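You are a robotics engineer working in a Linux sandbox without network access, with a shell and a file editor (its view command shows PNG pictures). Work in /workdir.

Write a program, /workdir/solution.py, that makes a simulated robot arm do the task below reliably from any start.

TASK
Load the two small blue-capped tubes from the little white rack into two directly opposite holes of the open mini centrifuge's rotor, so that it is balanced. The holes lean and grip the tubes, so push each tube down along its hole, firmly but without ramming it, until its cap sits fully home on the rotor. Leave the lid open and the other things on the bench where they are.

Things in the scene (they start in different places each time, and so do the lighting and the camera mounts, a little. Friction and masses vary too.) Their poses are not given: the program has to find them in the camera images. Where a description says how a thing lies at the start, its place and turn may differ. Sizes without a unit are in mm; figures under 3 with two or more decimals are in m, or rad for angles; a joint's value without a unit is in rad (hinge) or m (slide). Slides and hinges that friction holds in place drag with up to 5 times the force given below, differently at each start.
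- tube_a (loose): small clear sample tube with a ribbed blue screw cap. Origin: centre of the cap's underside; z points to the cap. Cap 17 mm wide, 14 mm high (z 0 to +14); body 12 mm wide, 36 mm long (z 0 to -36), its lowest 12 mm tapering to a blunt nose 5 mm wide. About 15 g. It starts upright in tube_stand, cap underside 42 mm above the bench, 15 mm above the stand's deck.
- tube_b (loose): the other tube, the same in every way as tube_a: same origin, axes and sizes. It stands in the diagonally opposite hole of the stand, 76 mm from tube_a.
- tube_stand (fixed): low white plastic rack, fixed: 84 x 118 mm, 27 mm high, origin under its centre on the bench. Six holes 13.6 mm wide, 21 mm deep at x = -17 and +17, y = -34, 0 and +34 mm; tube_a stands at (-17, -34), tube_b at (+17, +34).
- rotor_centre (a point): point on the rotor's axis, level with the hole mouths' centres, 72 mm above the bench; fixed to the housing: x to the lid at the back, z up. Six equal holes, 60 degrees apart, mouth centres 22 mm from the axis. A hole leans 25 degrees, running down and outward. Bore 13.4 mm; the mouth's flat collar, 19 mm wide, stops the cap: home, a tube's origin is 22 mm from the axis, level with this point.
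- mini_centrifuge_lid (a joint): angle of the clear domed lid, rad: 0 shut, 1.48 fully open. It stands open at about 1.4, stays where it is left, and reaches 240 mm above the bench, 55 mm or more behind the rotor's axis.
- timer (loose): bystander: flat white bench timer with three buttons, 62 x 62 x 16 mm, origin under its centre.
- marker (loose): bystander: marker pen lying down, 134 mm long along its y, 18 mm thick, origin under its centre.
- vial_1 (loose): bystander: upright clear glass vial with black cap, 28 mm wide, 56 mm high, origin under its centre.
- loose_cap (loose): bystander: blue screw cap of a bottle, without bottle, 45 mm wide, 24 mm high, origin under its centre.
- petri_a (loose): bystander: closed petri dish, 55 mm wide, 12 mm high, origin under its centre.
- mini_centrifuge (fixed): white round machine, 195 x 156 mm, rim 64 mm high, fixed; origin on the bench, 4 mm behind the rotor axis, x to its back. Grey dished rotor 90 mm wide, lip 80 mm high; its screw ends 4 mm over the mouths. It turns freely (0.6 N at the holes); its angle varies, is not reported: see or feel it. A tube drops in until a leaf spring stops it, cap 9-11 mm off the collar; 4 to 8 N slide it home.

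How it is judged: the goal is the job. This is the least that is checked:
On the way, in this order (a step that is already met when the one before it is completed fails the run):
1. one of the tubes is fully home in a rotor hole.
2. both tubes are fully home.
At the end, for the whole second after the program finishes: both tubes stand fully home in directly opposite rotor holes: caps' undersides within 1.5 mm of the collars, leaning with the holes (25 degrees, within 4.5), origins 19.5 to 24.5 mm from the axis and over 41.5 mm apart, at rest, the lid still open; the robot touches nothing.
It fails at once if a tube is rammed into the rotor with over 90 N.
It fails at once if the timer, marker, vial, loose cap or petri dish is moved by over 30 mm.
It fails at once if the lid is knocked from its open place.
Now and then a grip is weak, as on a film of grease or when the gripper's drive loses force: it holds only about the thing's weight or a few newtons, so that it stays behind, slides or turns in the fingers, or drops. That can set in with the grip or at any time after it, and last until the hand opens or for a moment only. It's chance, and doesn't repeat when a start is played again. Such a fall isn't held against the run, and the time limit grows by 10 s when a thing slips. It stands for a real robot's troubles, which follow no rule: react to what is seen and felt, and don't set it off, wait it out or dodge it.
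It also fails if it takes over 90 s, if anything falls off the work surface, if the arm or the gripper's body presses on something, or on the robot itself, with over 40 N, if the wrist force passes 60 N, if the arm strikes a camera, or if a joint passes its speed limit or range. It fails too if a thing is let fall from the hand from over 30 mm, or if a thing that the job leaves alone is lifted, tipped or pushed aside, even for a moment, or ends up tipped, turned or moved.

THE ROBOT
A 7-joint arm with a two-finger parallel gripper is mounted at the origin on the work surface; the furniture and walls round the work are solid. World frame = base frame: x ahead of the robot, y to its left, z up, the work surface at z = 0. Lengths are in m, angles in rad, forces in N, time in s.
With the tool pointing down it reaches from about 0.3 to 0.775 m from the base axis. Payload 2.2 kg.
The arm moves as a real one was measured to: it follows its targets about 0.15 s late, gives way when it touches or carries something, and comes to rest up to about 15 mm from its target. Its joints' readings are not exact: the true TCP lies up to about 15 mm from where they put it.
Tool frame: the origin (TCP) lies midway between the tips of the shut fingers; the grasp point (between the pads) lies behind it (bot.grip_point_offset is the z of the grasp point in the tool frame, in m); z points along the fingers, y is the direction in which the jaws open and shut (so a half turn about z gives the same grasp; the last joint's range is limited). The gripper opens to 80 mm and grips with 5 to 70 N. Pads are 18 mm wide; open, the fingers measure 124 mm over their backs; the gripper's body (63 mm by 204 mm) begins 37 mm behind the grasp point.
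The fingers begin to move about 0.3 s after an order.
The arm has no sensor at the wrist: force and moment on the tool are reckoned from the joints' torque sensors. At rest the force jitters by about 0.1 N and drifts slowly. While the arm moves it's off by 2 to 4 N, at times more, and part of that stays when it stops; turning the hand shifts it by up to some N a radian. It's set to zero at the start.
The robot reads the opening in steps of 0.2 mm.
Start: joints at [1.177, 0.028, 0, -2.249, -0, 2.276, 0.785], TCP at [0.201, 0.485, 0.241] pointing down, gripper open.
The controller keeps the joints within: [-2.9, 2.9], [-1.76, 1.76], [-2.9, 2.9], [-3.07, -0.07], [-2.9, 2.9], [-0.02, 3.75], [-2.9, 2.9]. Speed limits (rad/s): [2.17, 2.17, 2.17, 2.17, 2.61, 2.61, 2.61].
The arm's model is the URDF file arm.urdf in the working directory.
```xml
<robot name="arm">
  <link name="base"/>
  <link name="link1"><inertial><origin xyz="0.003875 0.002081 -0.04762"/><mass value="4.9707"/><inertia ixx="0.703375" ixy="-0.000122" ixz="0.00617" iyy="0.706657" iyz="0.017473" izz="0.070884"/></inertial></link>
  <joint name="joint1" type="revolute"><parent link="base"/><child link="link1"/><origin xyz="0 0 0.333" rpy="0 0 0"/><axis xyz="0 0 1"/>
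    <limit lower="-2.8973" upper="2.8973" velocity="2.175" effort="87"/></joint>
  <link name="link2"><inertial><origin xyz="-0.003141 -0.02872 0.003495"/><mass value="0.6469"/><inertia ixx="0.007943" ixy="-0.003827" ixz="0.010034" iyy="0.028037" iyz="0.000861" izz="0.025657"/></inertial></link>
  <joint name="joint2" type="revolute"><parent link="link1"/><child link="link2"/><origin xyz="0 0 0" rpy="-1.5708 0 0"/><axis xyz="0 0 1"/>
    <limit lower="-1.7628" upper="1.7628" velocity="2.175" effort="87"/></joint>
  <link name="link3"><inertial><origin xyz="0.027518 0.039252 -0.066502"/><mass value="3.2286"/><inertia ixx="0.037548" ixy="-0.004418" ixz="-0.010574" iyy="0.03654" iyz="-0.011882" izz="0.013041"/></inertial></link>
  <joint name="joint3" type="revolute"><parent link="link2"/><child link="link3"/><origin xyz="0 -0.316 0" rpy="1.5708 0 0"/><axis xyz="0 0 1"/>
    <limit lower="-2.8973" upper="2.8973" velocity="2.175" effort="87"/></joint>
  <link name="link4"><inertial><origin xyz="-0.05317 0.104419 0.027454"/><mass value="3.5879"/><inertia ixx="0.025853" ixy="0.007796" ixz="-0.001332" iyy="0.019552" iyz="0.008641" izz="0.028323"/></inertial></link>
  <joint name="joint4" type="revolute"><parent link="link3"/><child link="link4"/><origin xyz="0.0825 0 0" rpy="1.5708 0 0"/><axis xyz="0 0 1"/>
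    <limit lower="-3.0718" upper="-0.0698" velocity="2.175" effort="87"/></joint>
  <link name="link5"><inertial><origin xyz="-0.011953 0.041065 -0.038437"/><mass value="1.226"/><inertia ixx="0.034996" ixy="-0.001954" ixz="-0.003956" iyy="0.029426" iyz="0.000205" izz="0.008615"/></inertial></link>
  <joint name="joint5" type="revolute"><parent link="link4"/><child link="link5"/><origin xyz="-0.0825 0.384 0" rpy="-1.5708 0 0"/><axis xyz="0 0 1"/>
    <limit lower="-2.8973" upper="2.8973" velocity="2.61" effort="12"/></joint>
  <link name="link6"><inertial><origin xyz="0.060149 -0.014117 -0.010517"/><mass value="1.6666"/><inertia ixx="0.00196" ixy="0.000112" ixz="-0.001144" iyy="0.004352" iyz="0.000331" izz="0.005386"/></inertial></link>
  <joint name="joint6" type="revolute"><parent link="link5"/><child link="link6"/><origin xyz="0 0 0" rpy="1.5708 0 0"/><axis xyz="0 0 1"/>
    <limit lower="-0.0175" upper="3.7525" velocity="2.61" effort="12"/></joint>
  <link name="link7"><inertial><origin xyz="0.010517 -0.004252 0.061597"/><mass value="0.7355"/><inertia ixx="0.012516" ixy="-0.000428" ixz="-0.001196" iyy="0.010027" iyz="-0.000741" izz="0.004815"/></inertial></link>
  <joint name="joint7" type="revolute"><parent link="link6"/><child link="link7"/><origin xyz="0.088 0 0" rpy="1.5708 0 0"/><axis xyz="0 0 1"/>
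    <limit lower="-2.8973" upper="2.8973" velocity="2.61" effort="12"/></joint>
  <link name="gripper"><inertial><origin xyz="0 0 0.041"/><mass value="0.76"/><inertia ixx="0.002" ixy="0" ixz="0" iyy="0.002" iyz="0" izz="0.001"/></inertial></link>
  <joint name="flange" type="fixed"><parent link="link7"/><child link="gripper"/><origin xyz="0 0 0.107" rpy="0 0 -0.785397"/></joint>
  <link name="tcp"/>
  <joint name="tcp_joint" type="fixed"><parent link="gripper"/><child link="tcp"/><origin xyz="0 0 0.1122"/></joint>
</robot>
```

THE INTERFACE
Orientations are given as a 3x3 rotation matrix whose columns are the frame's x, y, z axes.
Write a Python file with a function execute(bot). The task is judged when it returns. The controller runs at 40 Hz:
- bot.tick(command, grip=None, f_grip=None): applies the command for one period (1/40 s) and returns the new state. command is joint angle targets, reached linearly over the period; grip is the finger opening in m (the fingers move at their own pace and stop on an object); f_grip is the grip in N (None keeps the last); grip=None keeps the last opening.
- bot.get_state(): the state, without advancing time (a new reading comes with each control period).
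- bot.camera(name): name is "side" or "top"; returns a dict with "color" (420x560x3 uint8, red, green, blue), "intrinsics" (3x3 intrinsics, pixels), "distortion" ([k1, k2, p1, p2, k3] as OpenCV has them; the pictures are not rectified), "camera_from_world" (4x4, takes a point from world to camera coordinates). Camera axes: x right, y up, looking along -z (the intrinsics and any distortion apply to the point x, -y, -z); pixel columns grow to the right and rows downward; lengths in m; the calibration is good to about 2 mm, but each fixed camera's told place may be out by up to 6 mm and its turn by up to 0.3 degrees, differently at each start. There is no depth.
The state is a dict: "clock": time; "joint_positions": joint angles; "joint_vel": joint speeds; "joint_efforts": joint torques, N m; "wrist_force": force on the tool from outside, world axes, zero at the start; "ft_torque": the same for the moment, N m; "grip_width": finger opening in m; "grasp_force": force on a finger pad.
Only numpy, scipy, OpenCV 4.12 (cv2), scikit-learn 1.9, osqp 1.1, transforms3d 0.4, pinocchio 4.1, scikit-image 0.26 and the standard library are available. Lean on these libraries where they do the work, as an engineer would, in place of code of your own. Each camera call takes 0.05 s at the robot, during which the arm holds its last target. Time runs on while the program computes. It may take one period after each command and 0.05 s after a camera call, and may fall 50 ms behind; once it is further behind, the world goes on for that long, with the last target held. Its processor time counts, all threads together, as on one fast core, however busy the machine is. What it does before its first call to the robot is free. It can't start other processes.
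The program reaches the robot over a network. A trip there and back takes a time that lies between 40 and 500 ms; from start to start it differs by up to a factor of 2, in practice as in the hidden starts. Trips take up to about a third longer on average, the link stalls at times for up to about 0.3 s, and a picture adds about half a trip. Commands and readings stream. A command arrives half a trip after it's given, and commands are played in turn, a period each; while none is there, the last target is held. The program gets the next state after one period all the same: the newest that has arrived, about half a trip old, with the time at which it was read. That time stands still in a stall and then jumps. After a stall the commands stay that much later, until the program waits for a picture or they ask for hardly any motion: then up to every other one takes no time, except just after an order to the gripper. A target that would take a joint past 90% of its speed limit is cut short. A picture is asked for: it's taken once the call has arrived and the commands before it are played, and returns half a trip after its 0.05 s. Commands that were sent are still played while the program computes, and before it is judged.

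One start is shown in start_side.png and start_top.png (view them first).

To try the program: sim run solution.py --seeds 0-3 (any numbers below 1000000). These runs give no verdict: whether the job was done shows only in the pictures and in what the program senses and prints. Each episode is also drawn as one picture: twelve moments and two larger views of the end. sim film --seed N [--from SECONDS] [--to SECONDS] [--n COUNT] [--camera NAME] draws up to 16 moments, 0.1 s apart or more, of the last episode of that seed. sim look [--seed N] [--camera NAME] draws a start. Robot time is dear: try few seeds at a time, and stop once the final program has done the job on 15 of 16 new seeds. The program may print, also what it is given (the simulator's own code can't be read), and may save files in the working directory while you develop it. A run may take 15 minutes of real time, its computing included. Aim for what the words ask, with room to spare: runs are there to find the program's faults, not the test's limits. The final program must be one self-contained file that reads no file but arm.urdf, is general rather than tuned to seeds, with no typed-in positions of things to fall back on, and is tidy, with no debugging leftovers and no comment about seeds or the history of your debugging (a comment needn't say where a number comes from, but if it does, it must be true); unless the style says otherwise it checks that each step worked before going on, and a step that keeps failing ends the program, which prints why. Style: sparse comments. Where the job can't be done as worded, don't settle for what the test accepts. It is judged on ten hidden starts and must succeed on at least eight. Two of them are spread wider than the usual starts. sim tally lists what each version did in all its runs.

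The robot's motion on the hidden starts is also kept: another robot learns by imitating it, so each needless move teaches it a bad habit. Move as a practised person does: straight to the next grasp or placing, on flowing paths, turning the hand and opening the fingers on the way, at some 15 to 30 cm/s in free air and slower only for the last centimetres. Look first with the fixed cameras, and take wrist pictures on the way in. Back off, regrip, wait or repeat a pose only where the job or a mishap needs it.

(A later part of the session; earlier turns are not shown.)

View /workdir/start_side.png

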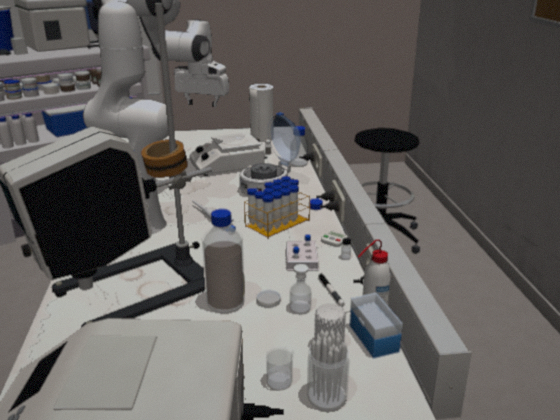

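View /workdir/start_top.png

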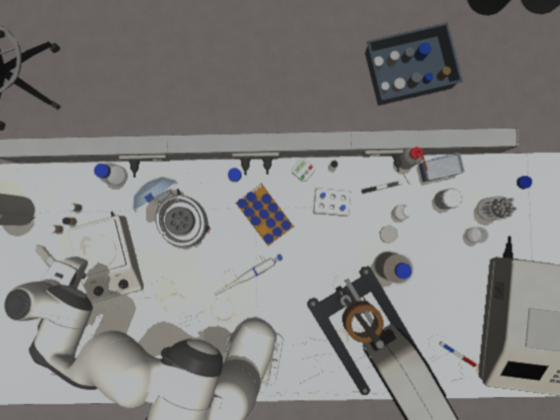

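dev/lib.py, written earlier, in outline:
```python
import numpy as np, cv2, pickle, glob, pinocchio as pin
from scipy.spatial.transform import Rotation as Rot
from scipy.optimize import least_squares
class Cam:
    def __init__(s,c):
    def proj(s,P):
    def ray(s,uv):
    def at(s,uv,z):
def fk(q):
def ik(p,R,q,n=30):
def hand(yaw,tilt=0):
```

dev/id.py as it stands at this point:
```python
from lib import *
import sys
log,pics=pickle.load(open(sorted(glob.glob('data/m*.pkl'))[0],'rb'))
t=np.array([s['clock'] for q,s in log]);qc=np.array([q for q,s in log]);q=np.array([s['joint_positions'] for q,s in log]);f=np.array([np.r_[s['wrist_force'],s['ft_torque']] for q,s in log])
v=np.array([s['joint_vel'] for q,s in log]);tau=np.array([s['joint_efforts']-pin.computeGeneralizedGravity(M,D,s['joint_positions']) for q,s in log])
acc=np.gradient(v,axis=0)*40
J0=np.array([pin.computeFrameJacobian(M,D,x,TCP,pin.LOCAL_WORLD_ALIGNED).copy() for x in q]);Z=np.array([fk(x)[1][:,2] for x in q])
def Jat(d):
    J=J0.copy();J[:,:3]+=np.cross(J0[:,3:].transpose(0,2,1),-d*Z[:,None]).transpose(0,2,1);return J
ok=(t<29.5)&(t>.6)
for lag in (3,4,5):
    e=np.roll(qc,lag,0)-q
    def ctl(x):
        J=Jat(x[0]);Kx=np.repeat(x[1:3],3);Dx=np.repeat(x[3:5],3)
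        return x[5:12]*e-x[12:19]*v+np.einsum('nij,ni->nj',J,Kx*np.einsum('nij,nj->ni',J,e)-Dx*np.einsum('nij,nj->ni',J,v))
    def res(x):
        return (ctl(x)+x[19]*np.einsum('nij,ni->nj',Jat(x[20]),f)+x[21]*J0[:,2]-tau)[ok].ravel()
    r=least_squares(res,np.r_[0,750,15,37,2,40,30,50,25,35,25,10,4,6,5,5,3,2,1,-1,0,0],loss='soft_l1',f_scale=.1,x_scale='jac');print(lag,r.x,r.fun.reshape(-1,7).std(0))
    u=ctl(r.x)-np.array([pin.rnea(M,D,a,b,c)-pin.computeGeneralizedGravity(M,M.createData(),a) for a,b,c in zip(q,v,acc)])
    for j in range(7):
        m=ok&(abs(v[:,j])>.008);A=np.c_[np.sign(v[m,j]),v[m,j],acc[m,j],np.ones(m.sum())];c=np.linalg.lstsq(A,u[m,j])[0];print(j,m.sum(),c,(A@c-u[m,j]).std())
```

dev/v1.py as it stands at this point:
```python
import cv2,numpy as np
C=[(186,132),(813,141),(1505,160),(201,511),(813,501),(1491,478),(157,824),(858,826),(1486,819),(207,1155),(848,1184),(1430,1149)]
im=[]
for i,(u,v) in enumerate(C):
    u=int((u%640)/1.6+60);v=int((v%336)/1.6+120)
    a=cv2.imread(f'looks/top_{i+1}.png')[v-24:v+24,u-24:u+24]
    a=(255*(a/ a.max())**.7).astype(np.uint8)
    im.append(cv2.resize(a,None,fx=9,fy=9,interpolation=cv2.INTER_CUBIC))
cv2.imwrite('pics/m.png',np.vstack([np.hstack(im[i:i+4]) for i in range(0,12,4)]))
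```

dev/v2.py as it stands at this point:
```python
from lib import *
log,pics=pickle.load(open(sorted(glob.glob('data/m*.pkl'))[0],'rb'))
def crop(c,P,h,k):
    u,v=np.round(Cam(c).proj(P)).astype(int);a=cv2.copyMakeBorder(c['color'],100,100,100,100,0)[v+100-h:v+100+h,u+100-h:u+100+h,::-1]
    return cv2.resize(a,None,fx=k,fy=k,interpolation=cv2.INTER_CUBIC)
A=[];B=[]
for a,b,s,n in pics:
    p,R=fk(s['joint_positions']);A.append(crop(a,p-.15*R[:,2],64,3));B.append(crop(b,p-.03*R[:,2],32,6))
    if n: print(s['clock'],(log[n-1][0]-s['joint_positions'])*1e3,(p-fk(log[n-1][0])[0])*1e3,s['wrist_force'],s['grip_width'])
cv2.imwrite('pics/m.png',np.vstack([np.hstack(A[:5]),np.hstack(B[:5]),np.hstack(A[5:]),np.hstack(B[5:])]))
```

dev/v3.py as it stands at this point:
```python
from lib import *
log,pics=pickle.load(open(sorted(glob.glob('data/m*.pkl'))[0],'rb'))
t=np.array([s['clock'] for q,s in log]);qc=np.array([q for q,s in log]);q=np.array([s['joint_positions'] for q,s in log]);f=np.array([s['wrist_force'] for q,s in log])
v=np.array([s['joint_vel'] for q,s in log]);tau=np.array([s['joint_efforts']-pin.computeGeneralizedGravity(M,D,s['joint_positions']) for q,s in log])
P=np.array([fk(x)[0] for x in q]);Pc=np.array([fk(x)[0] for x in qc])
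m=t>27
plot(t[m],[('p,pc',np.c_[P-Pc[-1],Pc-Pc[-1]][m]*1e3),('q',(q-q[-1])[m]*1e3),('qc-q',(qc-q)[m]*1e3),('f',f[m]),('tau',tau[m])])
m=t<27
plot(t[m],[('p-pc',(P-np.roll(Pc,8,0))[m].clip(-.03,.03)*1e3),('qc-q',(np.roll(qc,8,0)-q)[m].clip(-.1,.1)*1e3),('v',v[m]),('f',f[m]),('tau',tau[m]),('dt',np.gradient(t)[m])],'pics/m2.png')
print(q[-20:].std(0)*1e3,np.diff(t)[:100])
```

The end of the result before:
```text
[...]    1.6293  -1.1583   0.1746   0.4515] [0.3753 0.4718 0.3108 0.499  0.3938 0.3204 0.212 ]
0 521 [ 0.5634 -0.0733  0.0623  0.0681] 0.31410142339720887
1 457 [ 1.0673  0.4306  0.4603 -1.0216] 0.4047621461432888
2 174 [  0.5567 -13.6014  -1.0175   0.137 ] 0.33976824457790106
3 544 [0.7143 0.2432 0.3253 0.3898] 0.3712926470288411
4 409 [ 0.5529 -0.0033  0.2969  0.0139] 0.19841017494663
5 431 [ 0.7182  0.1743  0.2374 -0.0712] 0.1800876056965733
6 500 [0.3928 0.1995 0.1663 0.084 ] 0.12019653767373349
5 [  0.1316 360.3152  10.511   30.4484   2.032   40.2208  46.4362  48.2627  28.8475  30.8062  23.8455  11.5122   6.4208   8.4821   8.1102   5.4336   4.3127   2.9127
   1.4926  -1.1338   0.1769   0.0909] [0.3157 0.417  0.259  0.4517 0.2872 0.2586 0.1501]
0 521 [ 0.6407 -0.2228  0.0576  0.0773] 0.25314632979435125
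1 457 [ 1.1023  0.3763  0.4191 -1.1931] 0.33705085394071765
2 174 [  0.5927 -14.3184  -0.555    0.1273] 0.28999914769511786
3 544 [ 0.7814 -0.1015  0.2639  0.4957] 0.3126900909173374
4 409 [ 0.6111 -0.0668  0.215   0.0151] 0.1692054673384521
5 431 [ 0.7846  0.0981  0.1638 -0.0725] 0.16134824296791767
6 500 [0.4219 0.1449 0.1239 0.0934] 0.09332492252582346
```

```bash
cd /workdir; sed -i 's/for lag in (3,4,5)/for lag in (6,6.5,7,7.5,8)/; s/e=np.roll(qc,lag,0)-q/e=(np.roll(qc,int(lag),0)+np.roll(qc,int(lag+.5),0))\/2-q/' dev/id.py; python3 dev/id.py
```

```text
6 [  0.1261 487.6083  11.7115  32.023    1.9255  40.2795  44.0455  48.7508  29.8444  32.5199  25.1615  11.6278   5.5407   7.8674  10.6221   5.7339   3.7605   2.5038
   1.2892  -1.1005   0.1727  -0.2175] [0.2372 0.3618 0.198  0.4059 0.1823 0.2042 0.0924]
0 521 [ 0.7186 -0.3926  0.0043  0.0821] 0.1858136231229005
1 457 [ 1.1279  0.3408  0.3445 -1.368 ] 0.272065896352401
2 174 [  0.6276 -15.754   -0.3089   0.1168] 0.2603973115437449
3 544 [ 0.8401 -0.467   0.1755  0.5986] 0.24841226148188517
4 409 [ 0.6466 -0.0679  0.1208  0.0159] 0.14442725782138777
5 431 [ 0.8318  0.0733  0.0841 -0.0732] 0.132575911055085
6 500 [0.4456 0.0956 0.0811 0.1025] 0.07143978453416897
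6.5 [  0.124  544.2429  12.1831  30.0408   1.8362  40.2294  43.3254  48.7802  30.3484  32.977   25.5589  11.7246   5.074    7.645   11.0671   5.8197   3.4076   2.2326
   1.1743  -1.083    0.1691  -0.3298] [0.1989 0.3408 0.1702 0.3887 0.146  0.1861 0.0722]
0 521 [ 0.7522 -0.4718 -0.0403  0.0817] 0.16037283290033766
1 457 [ 1.1391  0.3114  0.2917 -1.4447] 0.2521505864952087
2 174 [  0.6379 -16.3086  -0.3116   0.1114] 0.2568812736989092
3 544 [ 0.8581 -0.6068  0.1194  0.6366] 0.22029896731943582
4 409 [ 0.6576 -0.0731  0.077   0.0164] 0.13688317762018692
5 431 [ 0.8479  0.0683  0.0472 -0.0733] 0.1201765114652575
6 500 [0.4565 0.0822 0.0623 0.107 ] 0.06696702633150729
7 [  0.1219 602.9359  12.6153  26.835    1.7414  40.1246  43.614   48.7033  30.1332  33.0691  25.973   11.8645   4.5836   7.6281  10.9791   5.8127   2.9594   1.9457
   1.0469  -1.0673   0.1668  -0.4764] [0.1657 0.3257 0.1476 0.3732 0.1243 0.1722 0.0617]
0 521 [ 0.7854 -0.5408 -0.1056  0.0801] 0.15105625088081803
1 457 [ 1.1629  0.2332  0.2382 -1.5324] 0.2476638744345524
2 174 [  0.648  -17.0104  -0.3903   0.1055] 0.26305747404006596
3 544 [ 0.8619 -0.7258  0.0421  0.6734] 0.19780401735171424
4 409 [ 0.6592 -0.029   0.031   0.0184] 0.1339323263120232
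5 431 [ 0.8636  0.0645  0.0089 -0.0734] 0.10970903030765214
6 500 [0.4682 0.0807 0.043  0.1118] 0.06864254987241494
7.5 [  0.1208 644.5959  12.8124  21.4108   1.6198  39.9905  44.9624  48.5817  29.6424  33.0169  26.2448  11.8719   4.0704   7.653   10.7922   5.7117   2.5106   1.6281
   0.9022  -1.0586   0.1661  -0.6092] [0.1607 0.3226 0.1447 0.3652 0.1289 0.1667 0.0619]
0 521 [ 0.8086 -0.58   -0.1627  0.0779] 0.16430744290952626
1 457 [ 1.1879  0.1483  0.1771 -1.6025] 0.25837039763476466
2 174 [  0.6463 -17.3192  -0.5201   0.1001] 0.27540452096957235
3 544 [ 0.8533 -0.8335 -0.0373  0.6922] 0.1868635682256737
4 409 [ 0.6558 -0.0021 -0.0055  0.0206] 0.134741972268456
5 431 [ 0.8713  0.0622 -0.0231 -0.0725] 0.10559222881094527
6 500 [0.4746 0.0757 0.0268 0.1151] 0.074804096949423
8 [  0.1201 677.527   12.9362  14.7464   1.4937  39.7567  45.711   48.3102  29.1672  32.7748  26.4247  11.7408   3.53     7.4838   9.6022   5.567    2.0835   1.3166
   0.7505  -1.056    0.1678  -0.7312] [0.1778 0.3296 0.1572 0.363  0.1494 0.1671 0.0697]
0 521 [ 0.8253 -0.6056 -0.2427  0.074 ] 0.1972453651930438
1 457 [ 1.1945  0.1562  0.0843 -1.649 ] 0.28081838738080644
2 174 [  0.6413 -17.4066  -0.7352   0.0946] 0.30102477633907143
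3 544 [ 0.8372 -0.9079 -0.125   0.6993] 0.1926276004254208
4 409 [ 0.6464 -0.0082 -0.0422  0.0241] 0.1395590667882958
5 431 [ 0.8742  0.0396 -0.056  -0.0701] 0.10662136323121525
6 500 [0.4786 0.0647 0.0105 0.1177] 0.08479460136396474
```

```bash
cd /workdir; cat > dev/cov.py <<'E'
from lib import *
d=pickle.load(open(sorted(glob.glob('data/p*.pkl'))[0],'rb'))
C=[Cam(d['top'][0]),Cam(d['side'][0])]
q0=np.array([1.177, 0.028, 0, -2.249, -0, 2.276, 0.785])
A=np.array([.47,-.31,.049]);B=np.array([.42,-.37,.049]);Ro=np.array([.41,.25,.076])
def run(yaw,tilt,use):
    qh=ik(A+[0,0,.03],hand(yaw,tilt),q0);qg=ik(A,hand(yaw,tilt),q0);qr=ik(Ro+[0,0,.055],hand(40,8),q0)
    sig=np.r_[[.007]*7,([.003]*3+[.002]*3+[.003])*2,[1]*6,.01,.0003,.01]
    def pt(x,q,l):p,R=fk(q+x[:7]);return p+R@l
    def pr(x,i,P):
        c=C[i];e=x[7+7*i:14+7*i];return (c.proj(c.pos+pin.exp3(e[3:6])@(P-c.pos-e[:3]))-c.K[:2,2])*(1+e[6])
    def ring(x,q):fk(q+x[:7]);return D.oMi[6].act(np.array([0,0,.05]))
    def obs(x):
        a,b,r=A+np.r_[x[21:23],0],B+np.r_[x[23:25],0],Ro+np.r_[x[25:27],0];o=[]
        for P in (a,b):o+=[pr(x,0,P)/.15,pr(x,1,P)/.2]
        o+=[pr(x,0,r)/.15]
        if 'r' in use:o+=[pr(x,1,r)/.25]
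        for q in (q0,qh)+((qr,) if 'R' in use else ()):
            if 'd' in use:o+=[pr(x,0,pt(x,q,[0,0,-.3]))/.2]
            if 'p' in use and q is not qr:o+=[pr(x,1,pt(x,q,[0,-.02,-.009]))/.25]
            if 'g' in use:o+=[pr(x,1,ring(x,q))/.25]
        if 'c' in use:o+=[pr(x,1,pt(x,qr,x[27:30]))/.3]
        p,R=fk(qg+x[:7]);o+=[(R.T@(a-p)-x[27:30])/[.0007,1,.0007]]
        return np.concatenate(o+[x/sig])
    def out(x):return np.r_[pt(x,qg,np.zeros(3))-np.r_[x[21:23],0],pt(x,qr,x[27:30]+[0,0,.04])-np.r_[x[25:27],0]]
    jac=lambda f:np.array([(f(e*1e-6)-f(e*0))/1e-6 for e in np.eye(30)]).T
    J=jac(obs);G=jac(out);print(yaw,tilt,use,np.sqrt(np.diag(G@np.linalg.inv(J.T@J)@G.T))*1e3)
for u in ('','d','p','dp','dpR','dpRr','dRrc','dpRrc','dpRrcg','dRrg'):run(40,-12,u)
E
python3 dev/cov.py; which gcc cc
```

```text
40 -12  [5.1219 5.9046 4.1632 7.3933 3.8369 2.048 ]
40 -12 d [2.5924 1.8021 3.317  3.0854 1.2477 0.9942]
40 -12 p [1.0128 3.9077 2.2317 3.6325 2.6837 1.2288]
40 -12 dp [0.7908 1.5193 1.1354 1.9552 0.9804 0.8338]
40 -12 dpR [0.7904 1.5185 1.1317 1.9474 0.9766 0.8321]
40 -12 dpRr [0.7841 1.3937 0.9895 1.5931 0.9314 0.8252]
40 -12 dRrc [2.1896 1.1982 2.3681 1.3355 1.0284 0.8243]
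40 -12 dpRrc [0.7644 1.1083 0.8673 1.1525 0.8751 0.6671]
40 -12 dpRrcg [0.7478 1.0495 0.7496 1.0949 0.8538 0.6506]
40 -12 dRrg [1.8914 1.5566 1.1331 1.9495 0.9787 0.8638]
which: no gcc in (/usr/local/sbin:/usr/local/bin:/usr/sbin:/usr/bin:/sbin:/bin)
which: no cc in (/usr/local/sbin:/usr/local/bin:/usr/sbin:/usr/bin:/sbin:/bin)
```

```bash
cd /workdir; for s in 1 2 3 4 5 6 7 8 9 10 11 12; do f=$(sim look --seed $s --camera side | sed 's/picture: //'); mv $f looks/side_$s.png; done;  python3 -c "
import cv2,numpy as np
im=[cv2.resize(cv2.imread(f'looks/side_{s}.png')[70:300,170:350],None,fx=2.5,fy=2.5,interpolation=cv2.INTER_CUBIC) for s in range(1,13)]
cv2.imwrite('pics/m.png',np.vstack([np.hstack(im[i:i+4]) for i in range(0,12,4)]))"
```

View /workdir/pics/m.png

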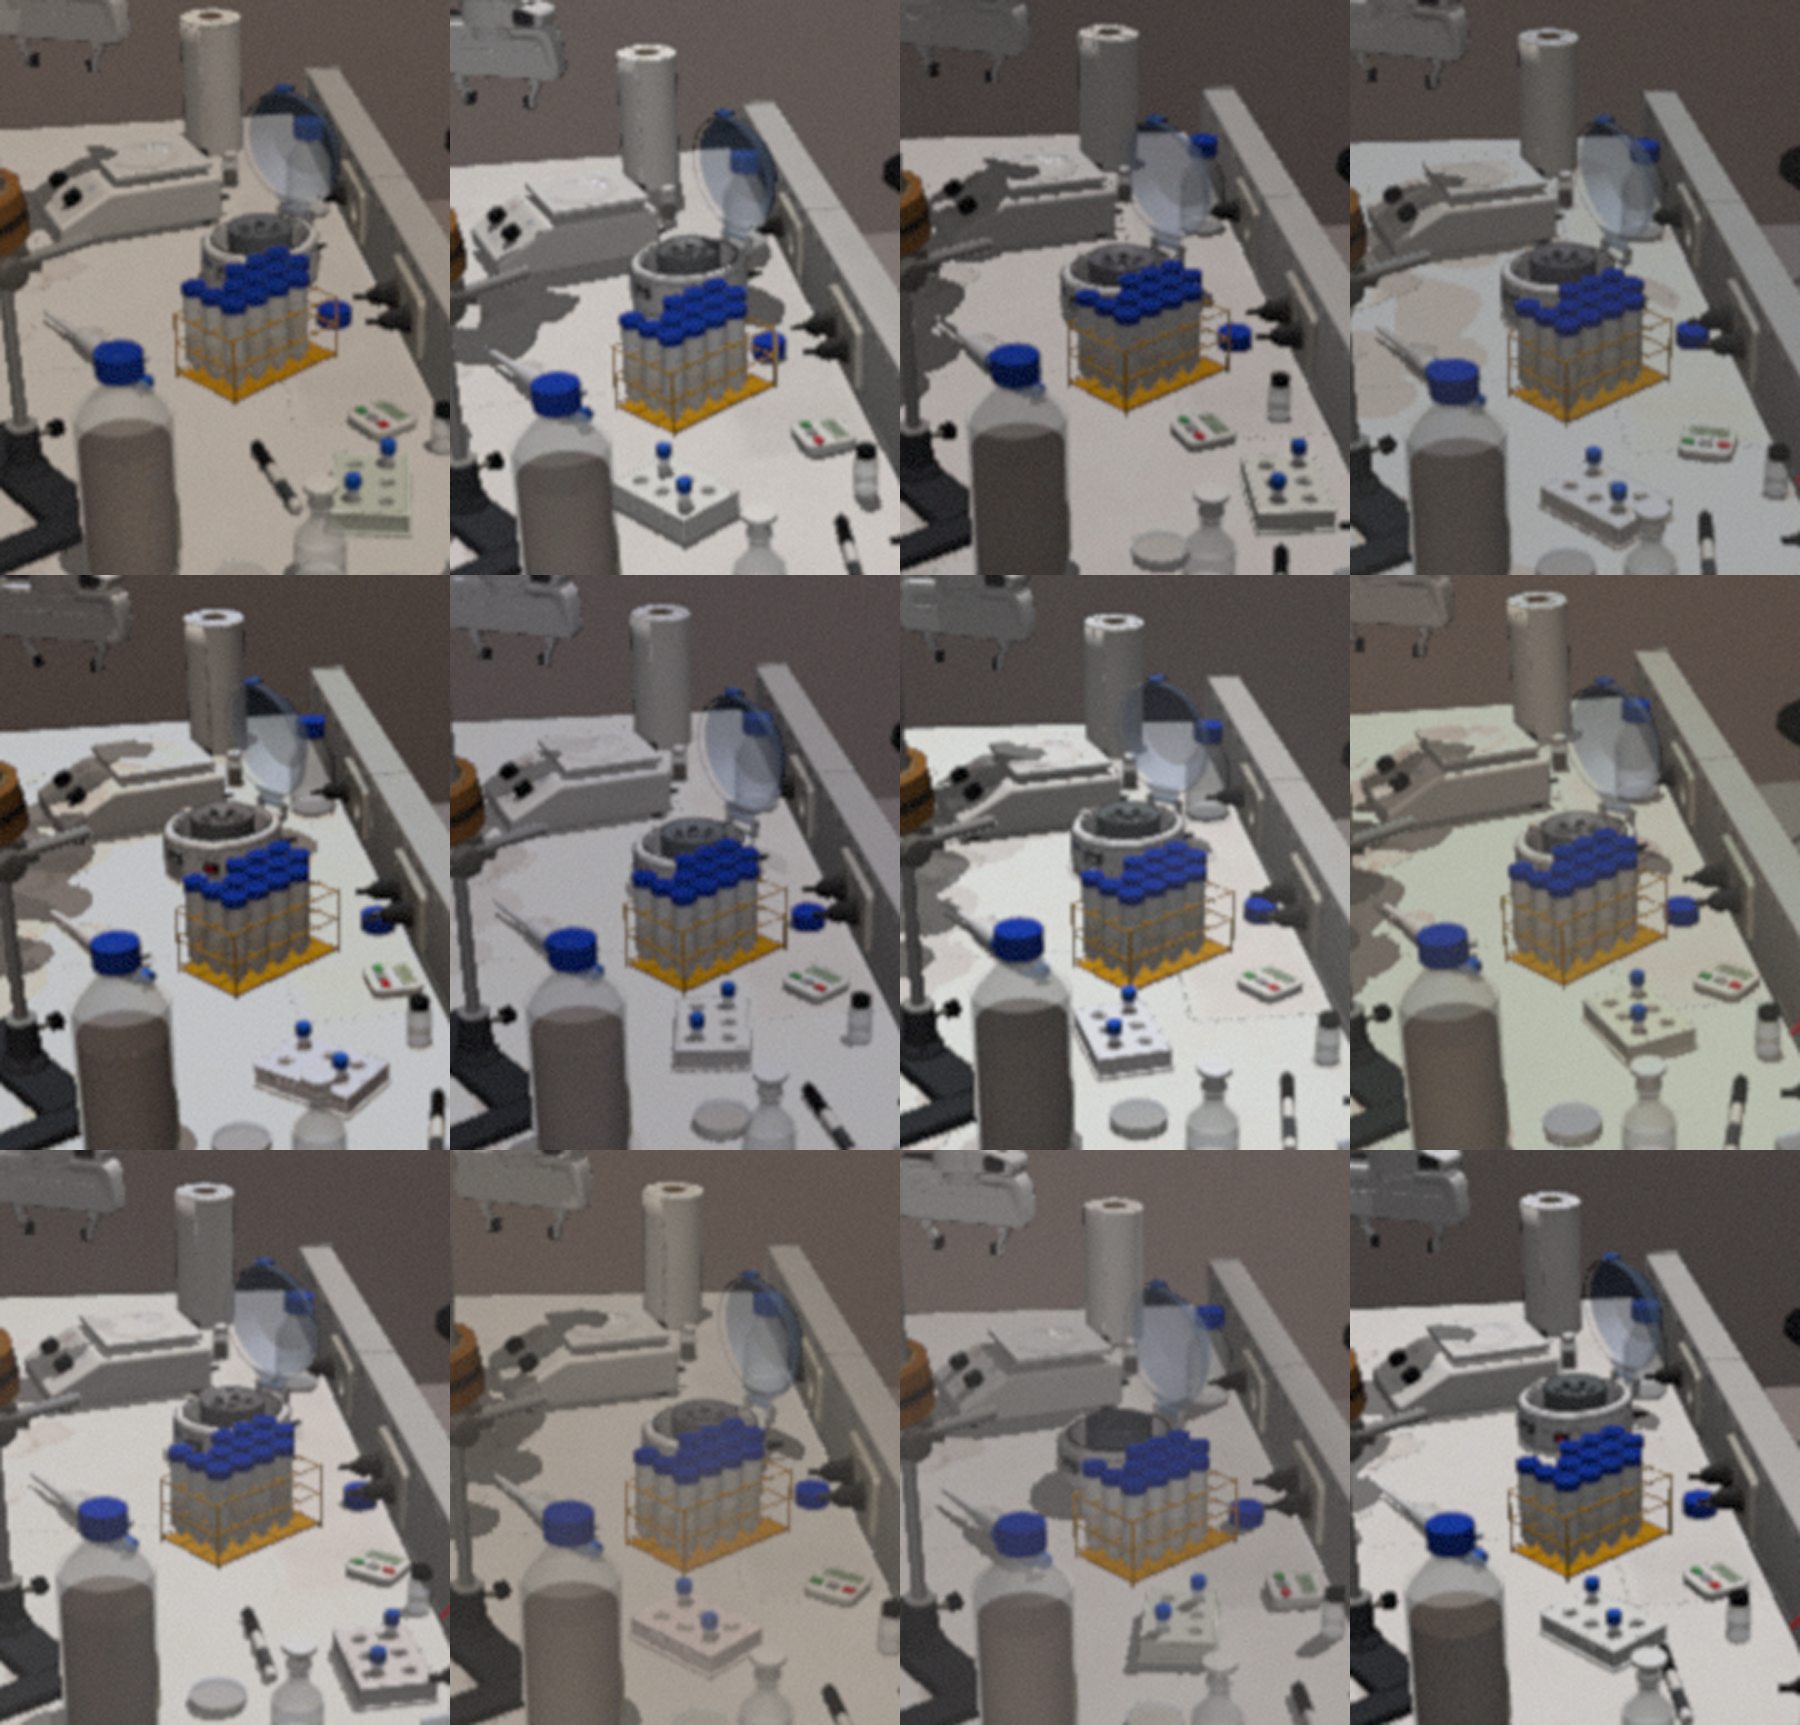

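```bash
cd /workdir; cat > dev/armsim.py <<'E'
from lib import *
FL=M.getFrameId('gripper')
class Sim:
    def __init__(s,q,fr=(.7,1.1,.65,.85,.65,.87,.45),load=2.5,kx=750,kr=15,tau=.04,arm=.1,ks=1):
        s.q=np.array(q,float);s.v=np.zeros(7);s.c=s.q.copy();s.f=s.q.copy();s.fr=np.array(fr);s.load=load;s.Kx=np.repeat([kx,kr],3);s.tau=tau;s.arm=arm;s.D=M.createData();s.ks=ks
    def step(s,c,n=5):
        dt=.025/n;c0=s.c;s.c=np.array(c)
        J=pin.computeFrameJacobian(M,s.D,s.q,FL,pin.LOCAL_WORLD_ALIGNED);H=pin.crba(M,s.D,s.q);H=np.triu(H)+np.triu(H,1).T+s.arm*np.eye(7)
        K=s.ks*np.diag([40,30,50,25,35,25,10.])+J.T@(s.Kx[:,None]*J);B=np.diag([4,6,5,5,3,2,1.])+J.T@(np.repeat([37,2],3)[:,None]*J)
        A=H/dt+B;W=np.linalg.inv(A);lam=getattr(s,'lam',np.zeros(7))
        for i in range(n):
            s.f+=(c0+(s.c-c0)*(i+1)/n-s.f)*min(1,dt/s.tau)
            v=W@(H@s.v/dt+K@(s.f-s.q)-J[2]*s.load+lam)
            for it in range(12):
                for j in range(7):
                    l=min(max(lam[j]-v[j]/W[j,j],-s.fr[j]),s.fr[j]);v+=W[j]*(l-lam[j]);lam[j]=l
            s.v=v;s.q=s.q+v*dt
        s.lam=lam;return s.q
if __name__=='__main__':
    log,pics=pickle.load(open(sorted(glob.glob('data/m*.pkl'))[0],'rb'))
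    qc=np.array([q for q,s in log]);q=np.array([s['joint_positions'] for q,s in log]);t=np.array([s['clock'] for q,s in log])
    print([(round(s['clock'],2),s['grip_width']) for _,s in log[:50:3]])
    J=np.array([pin.computeFrameJacobian(M,D,x,TCP,pin.LOCAL_WORLD_ALIGNED)[:3].copy() for x in q])
    from concurrent.futures import ProcessPoolExecutor
    def res(x):
        s=Sim(q[0],x[:7],*x[7:]);e=np.array([s.step(qc[max(i-5,0)],2) for i in range(len(q))])-q
        e[(t>13)&(t<15)]=0
        return np.c_[e*.3,np.einsum('nij,nj->ni',J,e)].ravel()*1e3
    x=np.r_[.7,1.1,.65,.85,.65,.87,.45,2.5,750,15,.04,.1,1]
    with ProcessPoolExecutor(4) as ex: r=least_squares(res,x,x_scale=x,diff_step=.02,max_nfev=12,loss='soft_l1',workers=ex.map)
    print(r.x,r.fun.reshape(-1,10).std(0))
    plot(t,[('e',r.fun.reshape(-1,10)[:,7:]),('q',r.fun.reshape(-1,10)[:,:7]/.3)],'pics/m2.png')
E
export OMP_NUM_THREADS=1; time python3 dev/armsim.py
cat > dev/v4.py <<'E'
from lib import *
log,pics=pickle.load(open(sorted(glob.glob('data/m*.pkl'))[0],'rb'))
def crop(c,P,h,k):
    u,v=np.round(Cam(c).proj(P)).astype(int);a=cv2.copyMakeBorder(c['color'],100,100,100,100,0)[v+100-h:v+100+h,u+100-h:u+100+h,::-1]
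    return cv2.resize(cv2.convertScaleAbs(a,alpha=1.3),None,fx=k,fy=k,interpolation=cv2.INTER_CUBIC)
A=[];B=[]
for a,b,s,n in pics:
    p,R=fk(s['joint_positions']);A.append(crop(a,p-.3*R[:,2],24,8));B.append(crop(b,p-.15*R[:,2],77,2.495))
cv2.imwrite('pics/m.png',np.vstack([np.hstack(A[:5]),np.hstack(B[:5]),np.hstack(A[5:]),np.hstack(B[5:])]))
E
python3 dev/v4.py
```

View /workdir/pics/m.png

View /workdir/pics/m2.png

```text
[(0.37, 0.080605), (0.44, 0.080605), (0.52, 0.080605), (0.59, 0.080605), (0.67, 0.080605), (0.74, 0.080605), (0.82, 0.076375), (0.89, 0.06956), (0.97, 0.062275), (1.04, 0.054755), (1.12, 0.047235), (1.19, 0.041595), (1.27, 0.04042), (1.34, 0.040185), (1.42, 0.03995), (1.49, 0.03995), (1.57, 0.03995)]
[  0.7358   0.9247   0.5882   0.7247   0.6537   0.5737   0.3759   2.9694 626.8123  15.4193   0.0594   0.0877   0.8312] [0.3297 0.5525 0.3806 0.6319 0.3913 1.2789 1.0563 0.6997 1.0516 0.4004]

real	1m36.223s
user	4m16.749s
sys	0m0.567s
```

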